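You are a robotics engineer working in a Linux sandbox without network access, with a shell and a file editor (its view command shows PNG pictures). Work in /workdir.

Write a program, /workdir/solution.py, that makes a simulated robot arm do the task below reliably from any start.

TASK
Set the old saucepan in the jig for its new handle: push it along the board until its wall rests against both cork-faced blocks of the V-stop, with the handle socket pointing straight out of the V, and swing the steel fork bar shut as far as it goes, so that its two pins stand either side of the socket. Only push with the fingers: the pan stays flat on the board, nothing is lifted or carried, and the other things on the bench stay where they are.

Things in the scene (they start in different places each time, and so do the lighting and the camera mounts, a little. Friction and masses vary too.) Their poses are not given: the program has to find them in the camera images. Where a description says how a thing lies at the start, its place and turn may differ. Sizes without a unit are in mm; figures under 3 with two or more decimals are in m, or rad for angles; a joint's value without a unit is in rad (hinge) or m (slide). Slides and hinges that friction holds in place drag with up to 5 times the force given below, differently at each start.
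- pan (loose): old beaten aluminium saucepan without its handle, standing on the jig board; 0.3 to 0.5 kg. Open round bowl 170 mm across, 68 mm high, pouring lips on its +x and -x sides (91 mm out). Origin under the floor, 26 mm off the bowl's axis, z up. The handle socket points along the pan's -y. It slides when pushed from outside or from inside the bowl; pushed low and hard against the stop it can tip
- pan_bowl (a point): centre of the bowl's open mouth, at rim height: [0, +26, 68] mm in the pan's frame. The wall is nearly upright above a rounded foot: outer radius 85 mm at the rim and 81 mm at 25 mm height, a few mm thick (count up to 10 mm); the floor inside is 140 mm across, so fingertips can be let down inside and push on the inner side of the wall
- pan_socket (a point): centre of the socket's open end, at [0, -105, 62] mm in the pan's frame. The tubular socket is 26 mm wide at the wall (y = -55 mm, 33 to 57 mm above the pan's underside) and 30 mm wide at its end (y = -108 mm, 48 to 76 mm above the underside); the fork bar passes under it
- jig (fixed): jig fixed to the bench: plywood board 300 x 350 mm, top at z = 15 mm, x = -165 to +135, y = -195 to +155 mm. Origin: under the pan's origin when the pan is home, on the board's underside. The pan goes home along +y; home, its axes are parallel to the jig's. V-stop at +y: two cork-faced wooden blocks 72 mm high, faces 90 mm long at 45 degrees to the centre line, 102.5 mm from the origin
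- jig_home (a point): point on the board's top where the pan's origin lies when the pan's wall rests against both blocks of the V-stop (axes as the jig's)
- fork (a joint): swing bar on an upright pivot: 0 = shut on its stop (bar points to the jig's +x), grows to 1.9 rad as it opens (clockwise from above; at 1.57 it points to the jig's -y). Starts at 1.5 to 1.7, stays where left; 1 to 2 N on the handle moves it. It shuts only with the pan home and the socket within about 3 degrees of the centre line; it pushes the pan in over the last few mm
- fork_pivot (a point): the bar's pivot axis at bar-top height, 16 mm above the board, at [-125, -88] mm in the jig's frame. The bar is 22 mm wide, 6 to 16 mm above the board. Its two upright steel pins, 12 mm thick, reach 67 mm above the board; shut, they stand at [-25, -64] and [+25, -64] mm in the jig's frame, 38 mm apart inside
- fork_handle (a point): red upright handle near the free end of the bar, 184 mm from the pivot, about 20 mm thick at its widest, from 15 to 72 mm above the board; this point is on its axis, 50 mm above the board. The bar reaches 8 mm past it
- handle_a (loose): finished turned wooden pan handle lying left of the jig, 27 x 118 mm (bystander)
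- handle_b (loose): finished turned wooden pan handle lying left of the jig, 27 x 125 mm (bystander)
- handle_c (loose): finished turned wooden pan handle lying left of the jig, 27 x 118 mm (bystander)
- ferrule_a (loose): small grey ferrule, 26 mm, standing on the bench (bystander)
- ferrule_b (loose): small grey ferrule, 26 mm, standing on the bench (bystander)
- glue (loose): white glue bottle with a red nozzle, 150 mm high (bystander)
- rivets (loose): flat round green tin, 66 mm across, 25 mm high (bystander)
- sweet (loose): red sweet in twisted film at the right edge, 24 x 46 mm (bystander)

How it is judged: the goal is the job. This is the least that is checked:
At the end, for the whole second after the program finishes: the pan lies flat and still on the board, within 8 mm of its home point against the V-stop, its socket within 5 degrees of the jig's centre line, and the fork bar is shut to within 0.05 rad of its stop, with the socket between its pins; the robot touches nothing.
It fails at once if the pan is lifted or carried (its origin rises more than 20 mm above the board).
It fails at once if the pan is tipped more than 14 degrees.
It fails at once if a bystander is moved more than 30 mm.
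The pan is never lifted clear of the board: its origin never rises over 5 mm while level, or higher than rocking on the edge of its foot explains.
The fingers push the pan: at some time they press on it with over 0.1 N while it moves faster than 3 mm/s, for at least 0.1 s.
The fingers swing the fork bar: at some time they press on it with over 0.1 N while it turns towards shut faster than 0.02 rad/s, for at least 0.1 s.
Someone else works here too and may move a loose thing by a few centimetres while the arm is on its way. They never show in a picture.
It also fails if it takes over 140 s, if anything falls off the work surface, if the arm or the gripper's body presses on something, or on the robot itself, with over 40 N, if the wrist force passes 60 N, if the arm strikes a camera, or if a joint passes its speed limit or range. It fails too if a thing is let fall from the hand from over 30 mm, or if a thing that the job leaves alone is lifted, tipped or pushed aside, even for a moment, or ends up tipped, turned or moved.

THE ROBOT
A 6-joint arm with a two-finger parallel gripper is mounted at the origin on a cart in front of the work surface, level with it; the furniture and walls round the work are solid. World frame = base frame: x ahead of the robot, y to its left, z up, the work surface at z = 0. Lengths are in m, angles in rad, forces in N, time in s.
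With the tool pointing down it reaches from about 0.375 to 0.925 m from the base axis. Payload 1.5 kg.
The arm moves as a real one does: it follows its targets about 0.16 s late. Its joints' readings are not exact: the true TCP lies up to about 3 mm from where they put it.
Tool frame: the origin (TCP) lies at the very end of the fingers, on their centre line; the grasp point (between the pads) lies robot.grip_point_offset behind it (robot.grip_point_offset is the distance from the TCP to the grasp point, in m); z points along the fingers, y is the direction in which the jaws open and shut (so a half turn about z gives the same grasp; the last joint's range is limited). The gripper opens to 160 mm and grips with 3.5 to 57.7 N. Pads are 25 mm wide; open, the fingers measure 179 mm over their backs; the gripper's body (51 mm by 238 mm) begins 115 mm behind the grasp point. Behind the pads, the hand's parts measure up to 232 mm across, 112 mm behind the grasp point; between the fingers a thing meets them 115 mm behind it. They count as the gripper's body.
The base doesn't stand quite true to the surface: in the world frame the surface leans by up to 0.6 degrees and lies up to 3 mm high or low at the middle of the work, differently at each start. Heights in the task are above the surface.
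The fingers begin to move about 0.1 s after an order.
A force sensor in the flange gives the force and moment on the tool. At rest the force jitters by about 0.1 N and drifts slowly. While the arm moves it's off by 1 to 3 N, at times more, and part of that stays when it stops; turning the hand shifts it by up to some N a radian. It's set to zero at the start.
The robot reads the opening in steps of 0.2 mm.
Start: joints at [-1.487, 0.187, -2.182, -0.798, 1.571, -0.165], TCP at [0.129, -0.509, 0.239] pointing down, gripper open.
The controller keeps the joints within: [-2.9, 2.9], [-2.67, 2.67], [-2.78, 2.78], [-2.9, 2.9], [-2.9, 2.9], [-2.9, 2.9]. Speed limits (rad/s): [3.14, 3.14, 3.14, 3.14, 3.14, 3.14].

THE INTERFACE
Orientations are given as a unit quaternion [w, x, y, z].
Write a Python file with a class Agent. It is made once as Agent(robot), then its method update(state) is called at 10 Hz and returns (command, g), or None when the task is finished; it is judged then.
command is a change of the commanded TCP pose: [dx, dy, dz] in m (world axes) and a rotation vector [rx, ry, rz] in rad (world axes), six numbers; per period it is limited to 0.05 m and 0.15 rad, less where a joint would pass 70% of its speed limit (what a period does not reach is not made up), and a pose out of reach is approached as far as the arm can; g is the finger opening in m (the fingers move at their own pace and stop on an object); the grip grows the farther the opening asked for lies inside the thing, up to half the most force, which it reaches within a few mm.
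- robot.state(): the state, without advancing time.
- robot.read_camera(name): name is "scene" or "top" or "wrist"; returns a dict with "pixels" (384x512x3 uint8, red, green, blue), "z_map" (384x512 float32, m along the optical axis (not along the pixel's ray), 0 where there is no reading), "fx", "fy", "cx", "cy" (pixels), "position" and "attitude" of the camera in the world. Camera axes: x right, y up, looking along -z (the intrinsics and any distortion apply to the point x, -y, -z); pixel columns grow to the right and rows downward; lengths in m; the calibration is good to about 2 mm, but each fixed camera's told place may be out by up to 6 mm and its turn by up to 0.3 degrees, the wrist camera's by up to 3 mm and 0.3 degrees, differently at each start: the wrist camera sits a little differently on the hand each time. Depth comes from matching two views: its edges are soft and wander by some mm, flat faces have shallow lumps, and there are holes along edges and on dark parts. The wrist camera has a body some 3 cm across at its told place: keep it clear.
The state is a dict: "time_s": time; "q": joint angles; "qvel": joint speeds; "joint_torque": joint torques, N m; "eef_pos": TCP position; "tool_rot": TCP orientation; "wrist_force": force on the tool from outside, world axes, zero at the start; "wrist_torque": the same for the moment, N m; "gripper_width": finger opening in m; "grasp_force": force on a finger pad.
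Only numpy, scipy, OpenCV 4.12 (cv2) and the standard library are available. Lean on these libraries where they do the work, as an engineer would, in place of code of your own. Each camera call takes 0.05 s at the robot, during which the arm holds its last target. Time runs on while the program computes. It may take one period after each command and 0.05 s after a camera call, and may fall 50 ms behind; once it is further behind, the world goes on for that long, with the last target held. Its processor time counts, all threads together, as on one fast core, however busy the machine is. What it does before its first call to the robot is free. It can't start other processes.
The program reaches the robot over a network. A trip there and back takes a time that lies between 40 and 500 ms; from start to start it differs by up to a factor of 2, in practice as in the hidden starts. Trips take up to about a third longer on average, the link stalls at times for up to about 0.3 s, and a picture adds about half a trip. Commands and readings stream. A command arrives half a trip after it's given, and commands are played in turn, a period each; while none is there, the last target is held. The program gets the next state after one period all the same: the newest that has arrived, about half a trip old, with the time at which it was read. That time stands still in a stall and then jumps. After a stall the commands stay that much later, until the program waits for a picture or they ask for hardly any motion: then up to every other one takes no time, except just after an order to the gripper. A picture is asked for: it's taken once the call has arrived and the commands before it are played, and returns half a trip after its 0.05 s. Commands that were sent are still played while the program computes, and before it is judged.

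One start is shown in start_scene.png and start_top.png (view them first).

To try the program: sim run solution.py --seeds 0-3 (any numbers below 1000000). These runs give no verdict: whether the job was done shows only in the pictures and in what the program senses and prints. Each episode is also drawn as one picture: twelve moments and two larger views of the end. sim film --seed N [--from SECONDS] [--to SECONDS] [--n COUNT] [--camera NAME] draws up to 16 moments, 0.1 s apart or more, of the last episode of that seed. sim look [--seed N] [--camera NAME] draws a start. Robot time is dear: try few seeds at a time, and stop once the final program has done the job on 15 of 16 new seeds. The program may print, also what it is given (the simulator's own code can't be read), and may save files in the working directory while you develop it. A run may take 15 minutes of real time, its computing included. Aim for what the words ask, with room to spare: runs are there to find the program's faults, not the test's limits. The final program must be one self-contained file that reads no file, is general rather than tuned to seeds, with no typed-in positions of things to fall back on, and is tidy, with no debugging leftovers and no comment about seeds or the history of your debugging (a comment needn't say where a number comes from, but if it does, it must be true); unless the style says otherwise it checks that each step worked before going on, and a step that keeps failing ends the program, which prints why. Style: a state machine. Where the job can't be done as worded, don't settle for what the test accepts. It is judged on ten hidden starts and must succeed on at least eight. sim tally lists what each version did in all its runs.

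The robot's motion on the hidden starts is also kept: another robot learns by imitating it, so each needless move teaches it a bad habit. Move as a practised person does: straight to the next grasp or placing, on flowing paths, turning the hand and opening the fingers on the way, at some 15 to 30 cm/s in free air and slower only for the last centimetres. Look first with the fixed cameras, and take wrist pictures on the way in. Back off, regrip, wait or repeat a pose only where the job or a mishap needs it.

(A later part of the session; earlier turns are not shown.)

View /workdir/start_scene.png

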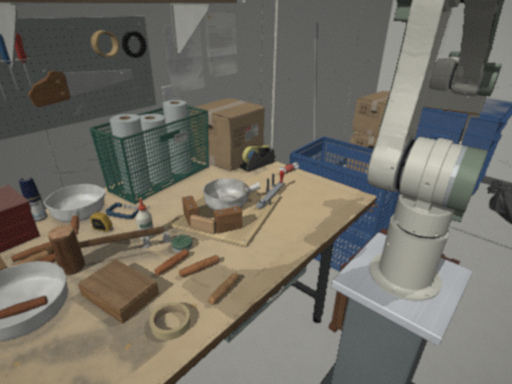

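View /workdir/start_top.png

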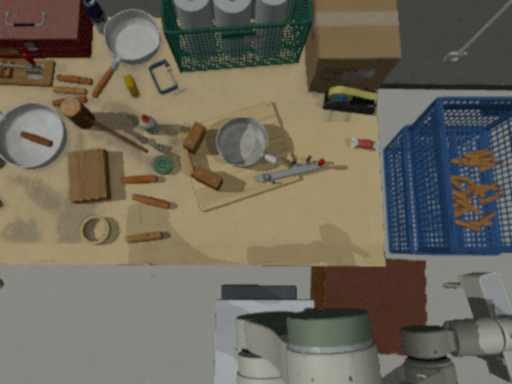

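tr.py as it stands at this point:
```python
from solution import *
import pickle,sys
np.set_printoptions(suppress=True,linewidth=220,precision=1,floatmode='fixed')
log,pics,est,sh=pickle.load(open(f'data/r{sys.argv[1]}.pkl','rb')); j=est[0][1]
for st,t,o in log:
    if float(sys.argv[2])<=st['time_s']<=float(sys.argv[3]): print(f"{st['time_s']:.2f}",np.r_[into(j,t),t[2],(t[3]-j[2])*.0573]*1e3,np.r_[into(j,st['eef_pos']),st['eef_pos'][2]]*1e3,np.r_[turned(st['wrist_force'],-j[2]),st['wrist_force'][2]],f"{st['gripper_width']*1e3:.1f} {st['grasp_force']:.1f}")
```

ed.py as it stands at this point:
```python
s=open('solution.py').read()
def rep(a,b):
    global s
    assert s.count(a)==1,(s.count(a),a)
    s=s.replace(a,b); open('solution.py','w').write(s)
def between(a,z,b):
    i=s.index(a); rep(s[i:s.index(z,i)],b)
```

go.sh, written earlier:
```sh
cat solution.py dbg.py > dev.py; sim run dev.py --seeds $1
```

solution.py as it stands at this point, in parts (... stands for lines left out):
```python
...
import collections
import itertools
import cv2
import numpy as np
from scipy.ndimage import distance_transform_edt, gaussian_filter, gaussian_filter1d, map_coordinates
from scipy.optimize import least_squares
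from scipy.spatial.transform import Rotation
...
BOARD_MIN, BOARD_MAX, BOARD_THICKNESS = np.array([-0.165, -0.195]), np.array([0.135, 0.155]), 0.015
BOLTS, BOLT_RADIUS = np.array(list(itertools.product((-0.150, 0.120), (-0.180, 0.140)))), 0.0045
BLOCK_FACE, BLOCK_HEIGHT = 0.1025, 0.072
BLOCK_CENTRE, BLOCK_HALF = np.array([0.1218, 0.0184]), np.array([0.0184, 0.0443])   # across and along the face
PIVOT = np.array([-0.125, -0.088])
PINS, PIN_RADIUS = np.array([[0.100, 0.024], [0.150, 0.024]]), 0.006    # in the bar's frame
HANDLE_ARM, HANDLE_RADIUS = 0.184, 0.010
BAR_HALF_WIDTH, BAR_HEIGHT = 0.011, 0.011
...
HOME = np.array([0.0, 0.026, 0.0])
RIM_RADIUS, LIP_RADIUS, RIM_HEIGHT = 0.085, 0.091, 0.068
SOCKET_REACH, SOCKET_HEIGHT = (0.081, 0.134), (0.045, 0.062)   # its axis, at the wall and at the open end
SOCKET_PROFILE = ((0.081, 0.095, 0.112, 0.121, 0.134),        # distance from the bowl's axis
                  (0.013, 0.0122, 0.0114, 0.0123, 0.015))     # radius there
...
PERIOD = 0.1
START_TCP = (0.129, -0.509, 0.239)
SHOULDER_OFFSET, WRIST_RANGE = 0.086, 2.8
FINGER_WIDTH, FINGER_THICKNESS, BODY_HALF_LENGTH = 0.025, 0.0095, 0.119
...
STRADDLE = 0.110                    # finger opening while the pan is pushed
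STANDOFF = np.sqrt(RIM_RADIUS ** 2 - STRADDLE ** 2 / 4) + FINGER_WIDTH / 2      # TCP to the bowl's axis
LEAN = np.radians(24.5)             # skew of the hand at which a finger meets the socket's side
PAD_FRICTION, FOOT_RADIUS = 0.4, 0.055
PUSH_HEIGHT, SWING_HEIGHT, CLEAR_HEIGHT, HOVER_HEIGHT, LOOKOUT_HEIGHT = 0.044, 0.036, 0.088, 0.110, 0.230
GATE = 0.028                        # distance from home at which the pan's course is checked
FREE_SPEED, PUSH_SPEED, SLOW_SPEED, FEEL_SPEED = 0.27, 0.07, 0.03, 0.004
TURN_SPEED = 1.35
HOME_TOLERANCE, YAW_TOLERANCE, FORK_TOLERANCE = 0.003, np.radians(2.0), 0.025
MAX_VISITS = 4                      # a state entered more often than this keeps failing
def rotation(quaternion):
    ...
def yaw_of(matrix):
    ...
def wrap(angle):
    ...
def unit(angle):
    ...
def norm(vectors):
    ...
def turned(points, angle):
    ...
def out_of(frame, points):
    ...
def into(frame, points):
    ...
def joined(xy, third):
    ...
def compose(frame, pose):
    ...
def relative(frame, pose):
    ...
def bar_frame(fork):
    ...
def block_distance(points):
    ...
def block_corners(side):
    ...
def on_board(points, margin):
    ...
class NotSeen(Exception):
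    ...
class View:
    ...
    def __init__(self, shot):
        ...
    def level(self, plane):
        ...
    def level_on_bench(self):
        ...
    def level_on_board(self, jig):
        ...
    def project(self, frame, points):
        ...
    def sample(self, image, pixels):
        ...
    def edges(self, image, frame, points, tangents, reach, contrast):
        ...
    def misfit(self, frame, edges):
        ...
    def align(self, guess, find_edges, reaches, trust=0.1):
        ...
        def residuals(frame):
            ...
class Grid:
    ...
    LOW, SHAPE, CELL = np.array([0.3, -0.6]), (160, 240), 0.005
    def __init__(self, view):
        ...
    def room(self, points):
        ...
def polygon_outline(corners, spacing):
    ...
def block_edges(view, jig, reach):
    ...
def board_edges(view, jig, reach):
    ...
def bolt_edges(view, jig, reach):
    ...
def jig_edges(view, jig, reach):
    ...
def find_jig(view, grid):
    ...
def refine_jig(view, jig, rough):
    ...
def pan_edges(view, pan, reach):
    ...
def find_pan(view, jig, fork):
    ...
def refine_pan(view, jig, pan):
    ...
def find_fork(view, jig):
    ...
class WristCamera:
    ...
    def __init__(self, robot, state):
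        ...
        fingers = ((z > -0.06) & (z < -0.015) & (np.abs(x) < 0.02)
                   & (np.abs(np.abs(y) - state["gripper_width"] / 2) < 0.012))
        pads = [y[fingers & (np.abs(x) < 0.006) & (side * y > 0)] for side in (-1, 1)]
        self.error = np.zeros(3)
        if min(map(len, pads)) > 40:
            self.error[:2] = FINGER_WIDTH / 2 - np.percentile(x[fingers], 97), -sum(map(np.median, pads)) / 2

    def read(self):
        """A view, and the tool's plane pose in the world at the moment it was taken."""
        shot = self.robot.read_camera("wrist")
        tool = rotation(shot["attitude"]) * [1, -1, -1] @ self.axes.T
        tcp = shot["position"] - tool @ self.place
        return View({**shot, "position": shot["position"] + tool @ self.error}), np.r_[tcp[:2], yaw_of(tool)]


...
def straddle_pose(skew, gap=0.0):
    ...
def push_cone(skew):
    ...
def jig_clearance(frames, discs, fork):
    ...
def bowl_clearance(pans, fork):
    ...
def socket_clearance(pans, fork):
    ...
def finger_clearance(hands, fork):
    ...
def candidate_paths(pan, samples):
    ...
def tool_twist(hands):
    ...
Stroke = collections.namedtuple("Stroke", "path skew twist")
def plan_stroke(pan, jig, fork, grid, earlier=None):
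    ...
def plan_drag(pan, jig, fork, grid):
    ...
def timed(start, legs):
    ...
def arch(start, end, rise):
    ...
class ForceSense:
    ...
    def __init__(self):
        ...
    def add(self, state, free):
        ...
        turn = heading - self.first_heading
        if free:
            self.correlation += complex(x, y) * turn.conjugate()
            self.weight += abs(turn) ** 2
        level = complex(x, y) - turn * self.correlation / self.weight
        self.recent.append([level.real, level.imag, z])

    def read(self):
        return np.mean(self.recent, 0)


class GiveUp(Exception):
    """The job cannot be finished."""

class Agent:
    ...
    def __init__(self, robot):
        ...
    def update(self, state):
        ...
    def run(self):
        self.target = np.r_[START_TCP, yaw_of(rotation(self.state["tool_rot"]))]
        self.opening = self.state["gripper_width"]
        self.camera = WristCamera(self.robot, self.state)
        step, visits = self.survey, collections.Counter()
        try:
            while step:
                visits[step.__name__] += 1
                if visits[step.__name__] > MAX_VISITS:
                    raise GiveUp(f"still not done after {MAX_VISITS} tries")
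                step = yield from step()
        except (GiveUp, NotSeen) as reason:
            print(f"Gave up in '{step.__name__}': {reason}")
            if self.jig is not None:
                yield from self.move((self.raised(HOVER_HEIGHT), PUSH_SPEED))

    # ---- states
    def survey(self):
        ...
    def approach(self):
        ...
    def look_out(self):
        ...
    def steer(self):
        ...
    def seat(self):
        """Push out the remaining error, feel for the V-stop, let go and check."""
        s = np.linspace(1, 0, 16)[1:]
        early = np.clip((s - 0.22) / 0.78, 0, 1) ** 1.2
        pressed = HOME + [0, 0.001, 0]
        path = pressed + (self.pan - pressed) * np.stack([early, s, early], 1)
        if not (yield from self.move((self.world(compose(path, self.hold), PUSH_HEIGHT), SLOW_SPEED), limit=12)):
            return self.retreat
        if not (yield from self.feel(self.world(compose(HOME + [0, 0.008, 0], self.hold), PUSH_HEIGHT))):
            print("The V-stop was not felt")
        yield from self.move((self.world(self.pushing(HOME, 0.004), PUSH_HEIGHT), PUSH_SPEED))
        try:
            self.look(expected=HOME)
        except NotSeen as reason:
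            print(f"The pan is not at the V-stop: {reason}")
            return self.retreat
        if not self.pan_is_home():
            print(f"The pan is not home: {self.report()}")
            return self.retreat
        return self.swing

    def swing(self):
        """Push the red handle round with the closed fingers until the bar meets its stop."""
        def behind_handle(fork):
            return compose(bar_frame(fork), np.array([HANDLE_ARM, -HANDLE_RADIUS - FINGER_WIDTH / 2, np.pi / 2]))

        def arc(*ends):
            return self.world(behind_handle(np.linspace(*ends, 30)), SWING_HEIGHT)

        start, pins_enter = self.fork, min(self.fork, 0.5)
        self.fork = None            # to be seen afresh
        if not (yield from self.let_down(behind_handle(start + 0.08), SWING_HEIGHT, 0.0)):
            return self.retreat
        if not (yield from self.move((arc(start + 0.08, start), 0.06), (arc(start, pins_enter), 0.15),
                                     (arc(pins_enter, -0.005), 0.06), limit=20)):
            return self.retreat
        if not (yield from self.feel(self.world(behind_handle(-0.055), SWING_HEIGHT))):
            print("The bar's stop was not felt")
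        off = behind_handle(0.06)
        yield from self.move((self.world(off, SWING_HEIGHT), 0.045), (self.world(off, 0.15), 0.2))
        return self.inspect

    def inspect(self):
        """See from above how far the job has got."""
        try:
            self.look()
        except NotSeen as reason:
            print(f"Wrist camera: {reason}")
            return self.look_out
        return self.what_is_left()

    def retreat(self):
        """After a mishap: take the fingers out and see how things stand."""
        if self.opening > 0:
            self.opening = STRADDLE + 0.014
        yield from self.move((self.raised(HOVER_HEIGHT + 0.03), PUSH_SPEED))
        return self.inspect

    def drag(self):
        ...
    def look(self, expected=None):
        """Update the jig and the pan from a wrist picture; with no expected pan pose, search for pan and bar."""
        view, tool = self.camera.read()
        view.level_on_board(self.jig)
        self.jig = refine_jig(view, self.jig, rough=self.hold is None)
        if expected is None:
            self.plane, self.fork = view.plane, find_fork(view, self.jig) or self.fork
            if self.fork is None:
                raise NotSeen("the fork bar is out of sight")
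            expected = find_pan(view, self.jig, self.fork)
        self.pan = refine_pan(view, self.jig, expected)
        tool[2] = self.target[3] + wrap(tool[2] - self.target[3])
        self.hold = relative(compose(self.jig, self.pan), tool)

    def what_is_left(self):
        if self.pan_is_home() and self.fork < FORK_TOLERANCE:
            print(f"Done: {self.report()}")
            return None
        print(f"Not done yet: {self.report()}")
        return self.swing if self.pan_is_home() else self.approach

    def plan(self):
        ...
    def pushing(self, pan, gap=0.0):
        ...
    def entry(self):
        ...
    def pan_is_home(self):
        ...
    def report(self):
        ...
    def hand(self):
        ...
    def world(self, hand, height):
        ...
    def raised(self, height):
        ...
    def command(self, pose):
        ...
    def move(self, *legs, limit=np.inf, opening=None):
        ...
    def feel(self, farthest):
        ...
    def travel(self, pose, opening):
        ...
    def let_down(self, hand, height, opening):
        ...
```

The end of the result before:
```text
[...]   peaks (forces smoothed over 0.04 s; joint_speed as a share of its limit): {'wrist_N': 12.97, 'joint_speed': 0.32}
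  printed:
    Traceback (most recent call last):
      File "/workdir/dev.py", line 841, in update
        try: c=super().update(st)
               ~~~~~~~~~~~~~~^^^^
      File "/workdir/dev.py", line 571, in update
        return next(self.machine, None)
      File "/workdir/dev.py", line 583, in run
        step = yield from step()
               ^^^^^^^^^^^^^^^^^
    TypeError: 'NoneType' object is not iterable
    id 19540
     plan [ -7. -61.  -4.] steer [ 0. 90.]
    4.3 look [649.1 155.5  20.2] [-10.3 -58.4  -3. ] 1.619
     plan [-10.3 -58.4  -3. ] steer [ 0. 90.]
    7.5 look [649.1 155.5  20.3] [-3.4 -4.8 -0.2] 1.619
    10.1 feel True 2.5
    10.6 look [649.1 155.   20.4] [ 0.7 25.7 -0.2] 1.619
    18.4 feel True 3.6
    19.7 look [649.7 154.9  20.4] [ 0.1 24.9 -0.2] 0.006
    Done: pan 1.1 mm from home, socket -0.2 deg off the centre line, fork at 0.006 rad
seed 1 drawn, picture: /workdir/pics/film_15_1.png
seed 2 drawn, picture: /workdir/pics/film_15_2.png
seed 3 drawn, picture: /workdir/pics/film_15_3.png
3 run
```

```bash
cd /workdir; python3 tr.py 54234 9.5 15; python3 tr.py 19540 16.5 19.7
```

View /workdir/pics/film_15_2.png

```text
9.57 [ -0.0 -55.7  56.2  89.0] [ -1.5 -76.8  55.8] [-2.7  9.4  0.9] 110.0 0.5
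9.72 [  0.0 -52.8  56.2  89.0] [ -1.0 -73.1  55.8] [-2.7  9.6  0.9] 110.0 0.4
9.82 [  0.0 -50.5  56.3  89.0] [ -0.7 -70.3  55.8] [-2.7  9.4  1.0] 110.0 0.4
9.91 [  0.0 -49.1  56.3  89.0] [ -0.4 -67.5  55.8] [-3.3  9.8  0.4] 110.0 0.4
10.00 [  0.0 -48.7  56.3  89.0] [ -0.2 -64.8  55.8] [-2.3  9.5  0.1] 110.0 0.4
10.03 [  0.0 -48.3  56.3  89.0] [ -0.1 -64.1  55.8] [-2.7  9.4  0.6] 110.0 0.4
10.20 [  0.0 -47.9  56.3  89.0] [  0.2 -58.9  55.8] [-2.0  9.3  0.9] 110.0 0.4
10.28 [  0.0 -47.5  56.3  89.0] [  0.3 -56.4  55.8] [-2.3  8.8  0.7] 110.0 0.4
10.41 [  0.0 -47.1  56.3  89.0] [  0.4 -52.8  55.8] [-2.5  9.3  0.8] 110.0 0.4
10.49 [  0.0 -46.7  56.3  89.0] [  0.4 -50.9  55.8] [-2.0  9.7  0.9] 110.0 0.4
10.59 [  0.0 -46.3  56.3  89.0] [  0.4 -49.6  55.8] [-2.2  9.4  0.1] 110.0 0.6
10.69 [  0.0 -45.9  56.3  89.0] [  0.4 -49.4  55.9] [-2.0  8.4 -0.3] 110.0 0.9
10.82 [  0.0 -45.4  56.3  89.0] [  0.3 -49.2  55.9] [-1.5  7.8 -0.5] 110.0 1.3
10.87 [  0.0 -45.0  56.3  89.0] [  0.3 -49.2  56.0] [-1.4  7.4 -0.7] 110.0 1.5
11.00 [  0.0 -46.2  56.3  89.1] [  0.2 -49.0  56.0] [-0.7  5.6 -1.5] 110.0 2.3
11.09 [  0.1 -49.3  56.3  89.3] [  0.3 -48.9  56.1] [-0.4  4.8 -1.7] 110.0 2.7
11.19 [  0.2 -53.1  56.2  89.7] [  0.3 -48.8  56.3] [-0.2  4.3 -1.7] 110.0 3.0
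11.29 [  0.2 -55.8  56.2  90.0] [  0.3 -48.7  56.4] [-0.3  2.9 -1.9] 110.0 3.3
11.39 [  0.3 -56.5  56.2  90.0] [  0.3 -48.7  56.5] [ 0.0  2.5 -2.0] 110.0 3.5
11.50 [  0.3 -56.5  58.7  90.0] [  0.3 -48.7  56.7] [-0.2  1.9 -1.8] 110.0 3.8
12.37 [  0.3 -56.5  66.2  90.0] [  0.6 -55.9  55.7] [-2.9 10.9  0.0] 110.0 0.0
12.46 [  0.2 -56.6  78.9  90.0] [  0.6 -56.1  55.7] [-3.0 10.9  0.6] 110.0 0.0
12.56 [ -1.9 -59.2  94.0  88.8] [  0.6 -56.3  55.7] [-2.7 10.9  0.6] 110.0 0.0
12.67 [ -8.2 -67.0 107.7  85.2] [  0.6 -56.4  55.7] [-2.8 11.3  0.9] 110.0 0.0
12.77 [-19.0 -80.3 117.8  79.0] [  0.6 -56.4  55.7] [-3.1 11.3  1.0] 110.0 0.0
12.87 [-32.3 -96.7 123.8  71.4] [  0.0 -56.2  55.5] [-2.3 11.0 -0.2] 110.0 0.0
12.95 [ -45.8 -113.5  127.0   63.7] [ -0.7 -55.8  57.4] [-2.5 10.9 -0.4] 110.0 0.0
13.03 [ -59.4 -130.2  129.0   56.0] [ -0.4 -56.0  63.9] [-2.7 10.8 -0.0] 110.0 0.0
13.13 [ -72.9 -146.9  130.2   48.2] [  0.4 -56.5  75.8] [-1.3 11.5  1.4] 109.2 0.0
13.25 [ -86.5 -163.6  130.6   40.5] [ -0.4 -59.1  91.2] [ 0.3 11.8  1.1] 91.2 0.0
13.37 [-100.0 -180.4  130.2   32.7] [ -5.6 -66.1 105.2] [-0.9 12.4  0.4] 68.1 0.0
13.47 [-113.5 -197.1  129.1   25.0] [-14.5 -78.0 116.4] [-2.3 10.7  0.9] 47.7 0.0
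13.56 [-127.1 -213.8  127.1   17.3] [-25.7 -92.2 123.5] [-1.9 10.7  1.9] 29.3 0.0
13.61 [-140.6 -230.6  123.7    9.5] [ -32.3 -100.3  125.9] [-1.1 10.4  0.1] 19.1 0.0
13.68 [-153.4 -246.4  117.2    2.2] [ -41.6 -111.4  128.2] [-0.4 10.5  0.0] 6.1 0.0
13.85 [-163.3 -258.6  107.9   -3.4] [ -65.8 -140.4  131.2] [ 2.4 11.3 -1.9] 0.4 0.0
13.95 [-168.6 -265.2   97.6   -6.5] [ -79.6 -156.9  131.6] [ 1.2 12.2 -0.2] 0.4 0.0
14.07 [-170.2 -267.1   88.3   -7.4] [ -95.4 -176.5  131.6] [1.4 9.4 0.5] 0.4 0.0
14.17 [-170.2 -267.1   80.3   -7.4] [-109.0 -193.3  131.0] [4.1 9.6 3.0] 0.4 0.0
14.25 [-170.2 -267.1   72.3   -7.4] [-119.9 -207.6  130.5] [2.7 8.5 3.1] 0.4 0.0
14.36 [-170.2 -267.1   64.3   -7.4] [-134.8 -225.4  127.0] [2.9 9.5 0.7] 0.4 0.0
14.45 [-159.4 -253.8   80.0   -1.2] [-147.0 -239.9  121.9] [ 3.5 10.5 -0.2] 0.4 0.0
14.54 [-148.6 -240.5   95.7    5.0] [-157.2 -252.8  114.8] [4.6 8.2 0.5] 0.4 0.0
14.63 [-137.9 -227.2  111.4   11.1] [-164.7 -261.5  105.8] [4.7 7.3 0.4] 0.4 0.0
14.69 [-127.1 -213.8  127.1   17.3] [-167.7 -264.8   99.7] [4.2 6.2 0.0] 0.4 0.0
14.82 [-127.1 -213.8  128.3   17.3] [-169.5 -267.8   88.2] [4.4 6.7 0.1] 0.4 0.0
14.93 [-127.1 -213.8  131.8   17.3] [-169.2 -267.9   78.1] [4.3 7.2 0.3] 0.4 0.0
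16.57 [  52.7 -141.3   51.6   80.5] [  37.3 -178.9   50.7] [-1.1 -5.4 -0.8] 0.4 1.6
16.68 [  54.3 -135.7   51.6   82.3] [  40.1 -173.3   50.7] [-1.3 -5.7 -1.6] 0.4 1.7
16.77 [  55.7 -130.1   51.6   84.1] [  42.5 -168.1   50.8] [-1.1 -5.4 -1.9] 0.4 1.7
16.87 [  56.9 -124.4   51.6   85.9] [  45.0 -162.6   50.8] [-0.5 -4.7 -2.7] 0.4 1.7
16.99 [  57.9 -118.7   51.6   87.7] [  47.8 -155.8   50.8] [-0.1 -5.9 -2.0] 0.4 1.7
17.08 [  58.6 -113.9   51.6   89.2] [  49.7 -150.7   50.9] [ 0.3 -4.9 -1.5] 0.4 1.7
17.18 [  59.1 -111.0   51.6   90.1] [  51.4 -145.7   50.9] [ 0.6 -4.6 -3.8] 0.4 1.7
17.24 [  59.2 -109.9   51.6   90.4] [  52.6 -142.0   50.9] [-0.9 -5.8 -3.7] 0.4 1.7
17.37 [  59.2 -109.9   51.6   90.4] [  54.5 -135.1   50.9] [-2.0 -5.4 -2.0] 0.4 1.6
17.49 [  59.2 -109.5   51.6   90.5] [  56.3 -128.3   50.8] [-3.5 -4.3 -0.6] 0.4 1.4
17.56 [  59.3 -109.1   51.6   90.7] [  57.1 -124.5   50.7] [-4.1 -4.3  1.6] 0.4 1.4
17.68 [  59.3 -108.7   51.6   90.8] [  58.3 -117.5   50.8] [-2.2 -4.5  1.3] 0.4 1.4
17.79 [  59.4 -108.3   51.6   90.9] [  58.9 -112.9   50.8] [-2.4 -3.9  0.5] 0.4 1.4
17.88 [  59.4 -107.9   51.6   91.0] [  59.2 -110.8   50.8] [-2.8 -3.8 -0.2] 0.4 1.4
17.98 [  59.4 -107.5   51.6   91.2] [  59.3 -110.3   50.9] [-2.0 -5.9 -1.2] 0.4 2.0
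18.07 [  59.5 -107.1   51.6   91.3] [  59.3 -110.3   50.9] [-1.3 -6.5 -2.0] 0.4 2.3
18.18 [  59.5 -106.7   51.6   91.4] [  59.3 -110.3   50.9] [-0.3 -8.4 -3.2] 0.4 2.9
18.28 [  59.5 -106.3   51.6   91.5] [  59.3 -110.3   51.0] [ 0.5 -9.1 -3.7] 0.4 3.3
18.38 [  59.4 -107.0   51.6   91.3] [  59.3 -110.3   51.0] [ 1.4 -9.6 -4.2] 0.4 3.7
18.48 [  59.1 -109.2   51.6   90.6] [  59.3 -110.3   51.0] [  1.8 -10.4  -5.2] 0.4 4.0
18.59 [  58.7 -112.8   51.6   89.5] [  59.3 -110.3   51.0] [  2.3 -11.1  -5.7] 0.4 4.4
18.63 [  58.1 -116.8   52.9   88.3] [  59.3 -110.3   51.0] [  2.7 -11.4  -6.1] 0.4 4.6
18.79 [  57.7 -119.8   58.9   87.3] [  59.4 -110.3   51.1] [  3.5 -11.7  -7.2] 0.4 5.2
18.89 [  57.5 -121.4   71.5   86.8] [  59.4 -110.3   51.1] [  3.5 -11.9  -7.1] 0.4 5.1
18.99 [  57.4 -121.8   89.5   86.7] [  59.3 -110.3   51.1] [  2.7 -11.4  -6.6] 0.4 5.0
19.07 [  57.4 -121.8  109.5   86.7] [  59.2 -110.3   51.0] [ 1.2 -7.9 -4.5] 0.4 3.2
19.13 [  57.4 -121.8  129.5   86.7] [  59.2 -110.3   50.9] [-0.8 -4.6 -2.6] 0.4 1.7
19.28 [  57.4 -121.8  147.2   86.7] [  57.1 -113.2   51.9] [-3.4 -1.9 -1.9] 0.4 0.0
19.39 [  57.4 -121.8  159.2   86.7] [  56.7 -117.8   60.6] [-3.1 -2.6 -2.5] 0.4 0.0
19.49 [  57.4 -121.8  164.6   86.7] [  57.3 -120.1   75.6] [-2.6 -2.6 -1.9] 0.4 0.0
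19.57 [  57.4 -121.8  165.6   86.7] [  58.1 -120.9   91.6] [-2.1 -1.9 -0.8] 0.4 0.0
19.69 [  57.4 -121.8  165.6   86.7] [  58.5 -121.1  115.2] [-2.0 -1.2 -0.2] 0.4 0.0
```

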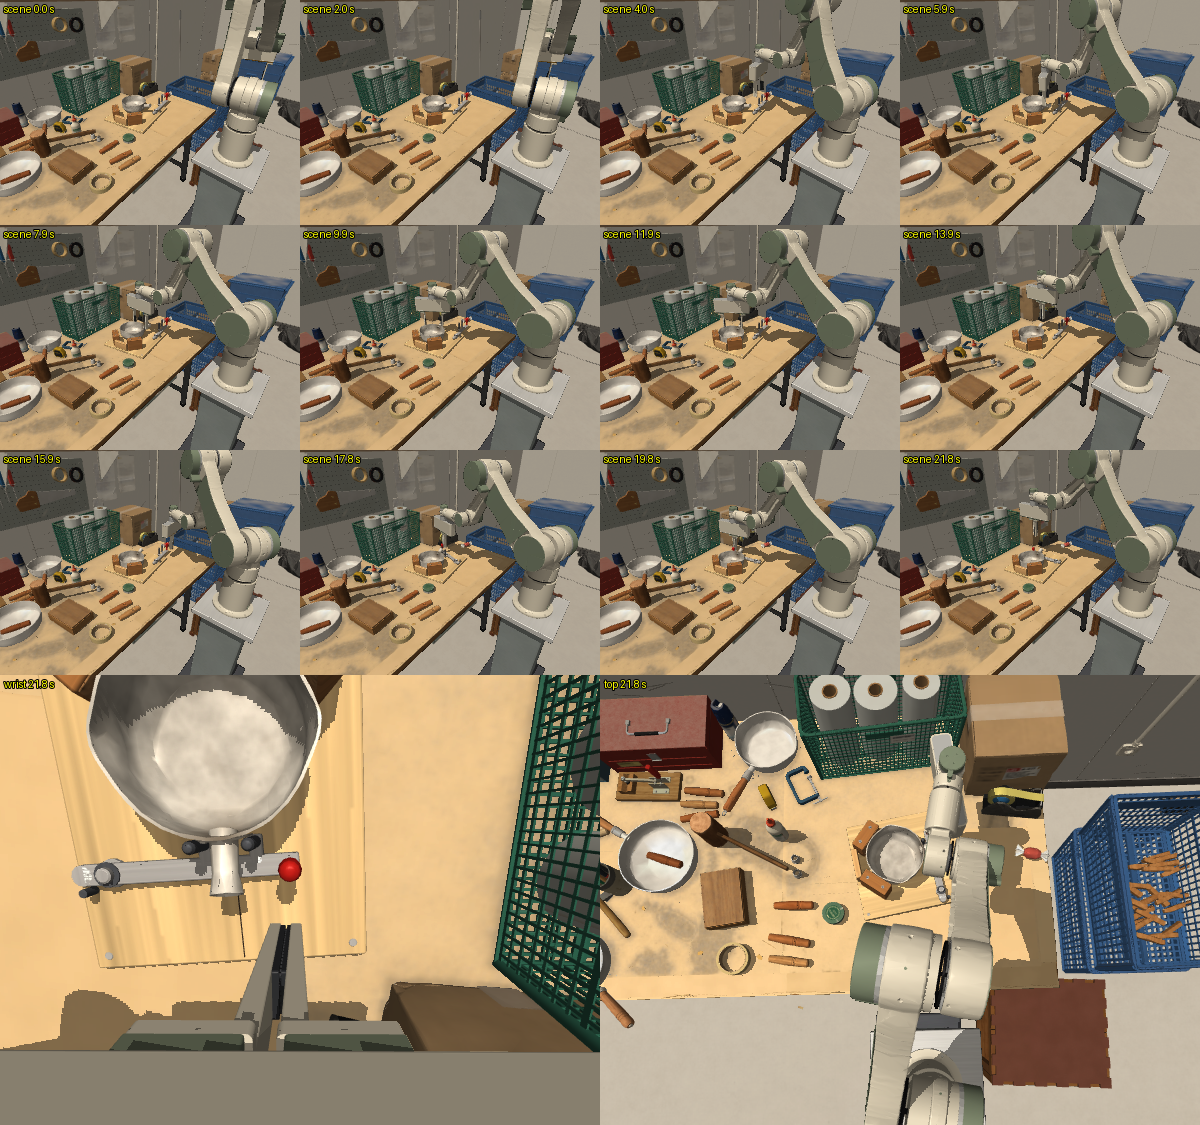

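```bash
cd /workdir; python3 - <<'E'
from ed import *
between('    def inspect(self)','    def retreat','')
rep('''    def what_is_left''','''    def inspect(self):
        """See from above how far the job has got; returns the next state."""
        try:
            self.look()
        except NotSeen as reason:
            print(f"Wrist camera: {reason}")
            return self.look_out
        return self.what_is_left()

    def what_is_left''')
rep('''0.15), 0.2))
        return self.inspect
''','''0.15), 0.2))
        return self.inspect()
''')
rep('''PUSH_SPEED))
        return self.inspect
''','''PUSH_SPEED))
        return self.inspect()
''')
rep('''        view, tool = self.camera.read()
''','''        view, tool = self.camera.read()
        self.force.restart(self.robot.state())
''')
rep('''    def read(self):
        return np.mean''','''    def restart(self, state):
        self.recent.clear()
        self.add(state, free=False)

    def read(self):
        return np.mean''')
E
sh go.sh 20,34,38,22
```

```text
seed 20: ran (31.62 s, 0.43 s of it while the program computed)
  peaks (forces smoothed over 0.04 s; joint_speed as a share of its limit): {'wrist_N': 17.28, 'joint_speed': 0.43}
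  printed:
    id 25607
     plan [ 25. -77. 127.] steer [-24.5 -90. ]
    4.1 look [573.6  -4.8  19.6] [ 27.  -69.4 126.8] 1.644
     plan [ 27.  -69.4 126.8] steer [-24.5 -90. ]
    The pan did not follow the fingers: too little of the pan is in sight
    11.8 look [573.5  -5.2  19.5] [-6.1 -2.  -0.1] 1.639
    Not done yet: pan 28.7 mm from home, socket -0.1 deg off the centre line, fork at 1.639 rad
     plan [-6.1 -2.  -0.1] steer [-24.5  90. ]
    15.0 look [572.2  -5.3  19.5] [-5.8 -1.3 -0.6] 1.649
     plan [-5.8 -1.3 -0.6] steer [-12.2  90. ]
    17.5 look [572.2  -5.3  19.5] [-5.8 -1.3 -0.6] 1.649
    20.2 feel True 4.1
    20.7 look [572.4  -5.2  19.4] [-0.8 25.1 -0.1] 1.649
    28.4 feel True 3.6
    29.6 look [572.2  -5.8  19.4] [-0.8 24.7 -0.2] 0.006
    Done: pan 1.5 mm from home, socket -0.2 deg off the centre line, fork at 0.006 rad
seed 34: ran (25.27 s, 0.33 s of it while the program computed)
  peaks (forces smoothed over 0.04 s; joint_speed as a share of its limit): {'wrist_N': 12.9, 'joint_speed': 0.33}
  printed:
    id 79141
     plan [   7.  -51. -170.] steer [24.5 90. ]
    4.1 look [576.  114.3  22.1] [   1.9  -50.1 -171.4] 1.619
     plan [   1.9  -50.1 -171.4] steer [24.5 90. ]
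    11.1 look [575.9 113.6  22. ] [ 3.9 -6.1 -0.2] 1.619
    13.6 feel True 2.5
    14.1 look [575.9 113.8  22. ] [-0.1 25.5 -0.1] 1.619
    21.9 feel True 2.8
    23.2 look [575.9 113.2  22.1] [ 0.1 25.8 -0.2] 0.004
    Done: pan 0.2 mm from home, socket -0.2 deg off the centre line, fork at 0.004 rad
seed 38: ran (24.12 s, 0.34 s of it while the program computed)
  peaks (forces smoothed over 0.04 s; joint_speed as a share of its limit): {'wrist_N': 13.13, 'joint_speed': 0.54}
  printed:
    id 90801
     plan [ 17. -55. 107.] steer [-24.5 -90. ]
    4.3 look [570.   49.   21.6] [  9.5 -54.2 106.7] 1.579
     plan [  9.5 -54.2 106.7] steer [-24.5 -90. ]
    9.1 look [569.4  49.3  21.4] [-2.  -5.6  3.7] 1.579
    12.3 feel True 4.1
    12.8 look [569.   49.7  21.4] [ 0.1 25.2  0.4] 1.579
    20.6 feel True 3.6
    21.9 look [569.   49.2  21.4] [ 0.  25.   0.1] 0.011
    Done: pan 1.0 mm from home, socket +0.1 deg off the centre line, fork at 0.011 rad
seed 22: ran (23.38 s, 0.17 s of it while the program computed)
  peaks (forces smoothed over 0.04 s; joint_speed as a share of its limit): {'wrist_N': 21.22, 'joint_speed': 0.33}
  printed:
    id 23902
     plan [ 53. -75. -60.] steer [24.5 90. ]
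    3.9 look [547.8 -40.2  22.3] [ 46.9 -71.5 -55.7] 1.504
     plan [ 46.9 -71.5 -55.7] steer [24.5 90. ]
    8.0 look [549.  -40.8  22.2] [12.  -2.9  1. ] 1.504
    11.1 feel True 3.3
    11.6 look [549.2 -40.5  22.2] [ 0.1 25.8  0.3] 1.504
    19.7 feel True 4.4
    21.0 look [549.  -40.7  22.2] [ 0.1 25.7  0.3] 0.004
    Done: pan 0.3 mm from home, socket +0.3 deg off the centre line, fork at 0.004 rad
seed 20 drawn, picture: /workdir/pics/film_19_20.png
seed 22 drawn, picture: /workdir/pics/film_19_22.png
seed 34 drawn, picture: /workdir/pics/film_19_34.png
seed 38 drawn, picture: /workdir/pics/film_19_38.png
4 run
```

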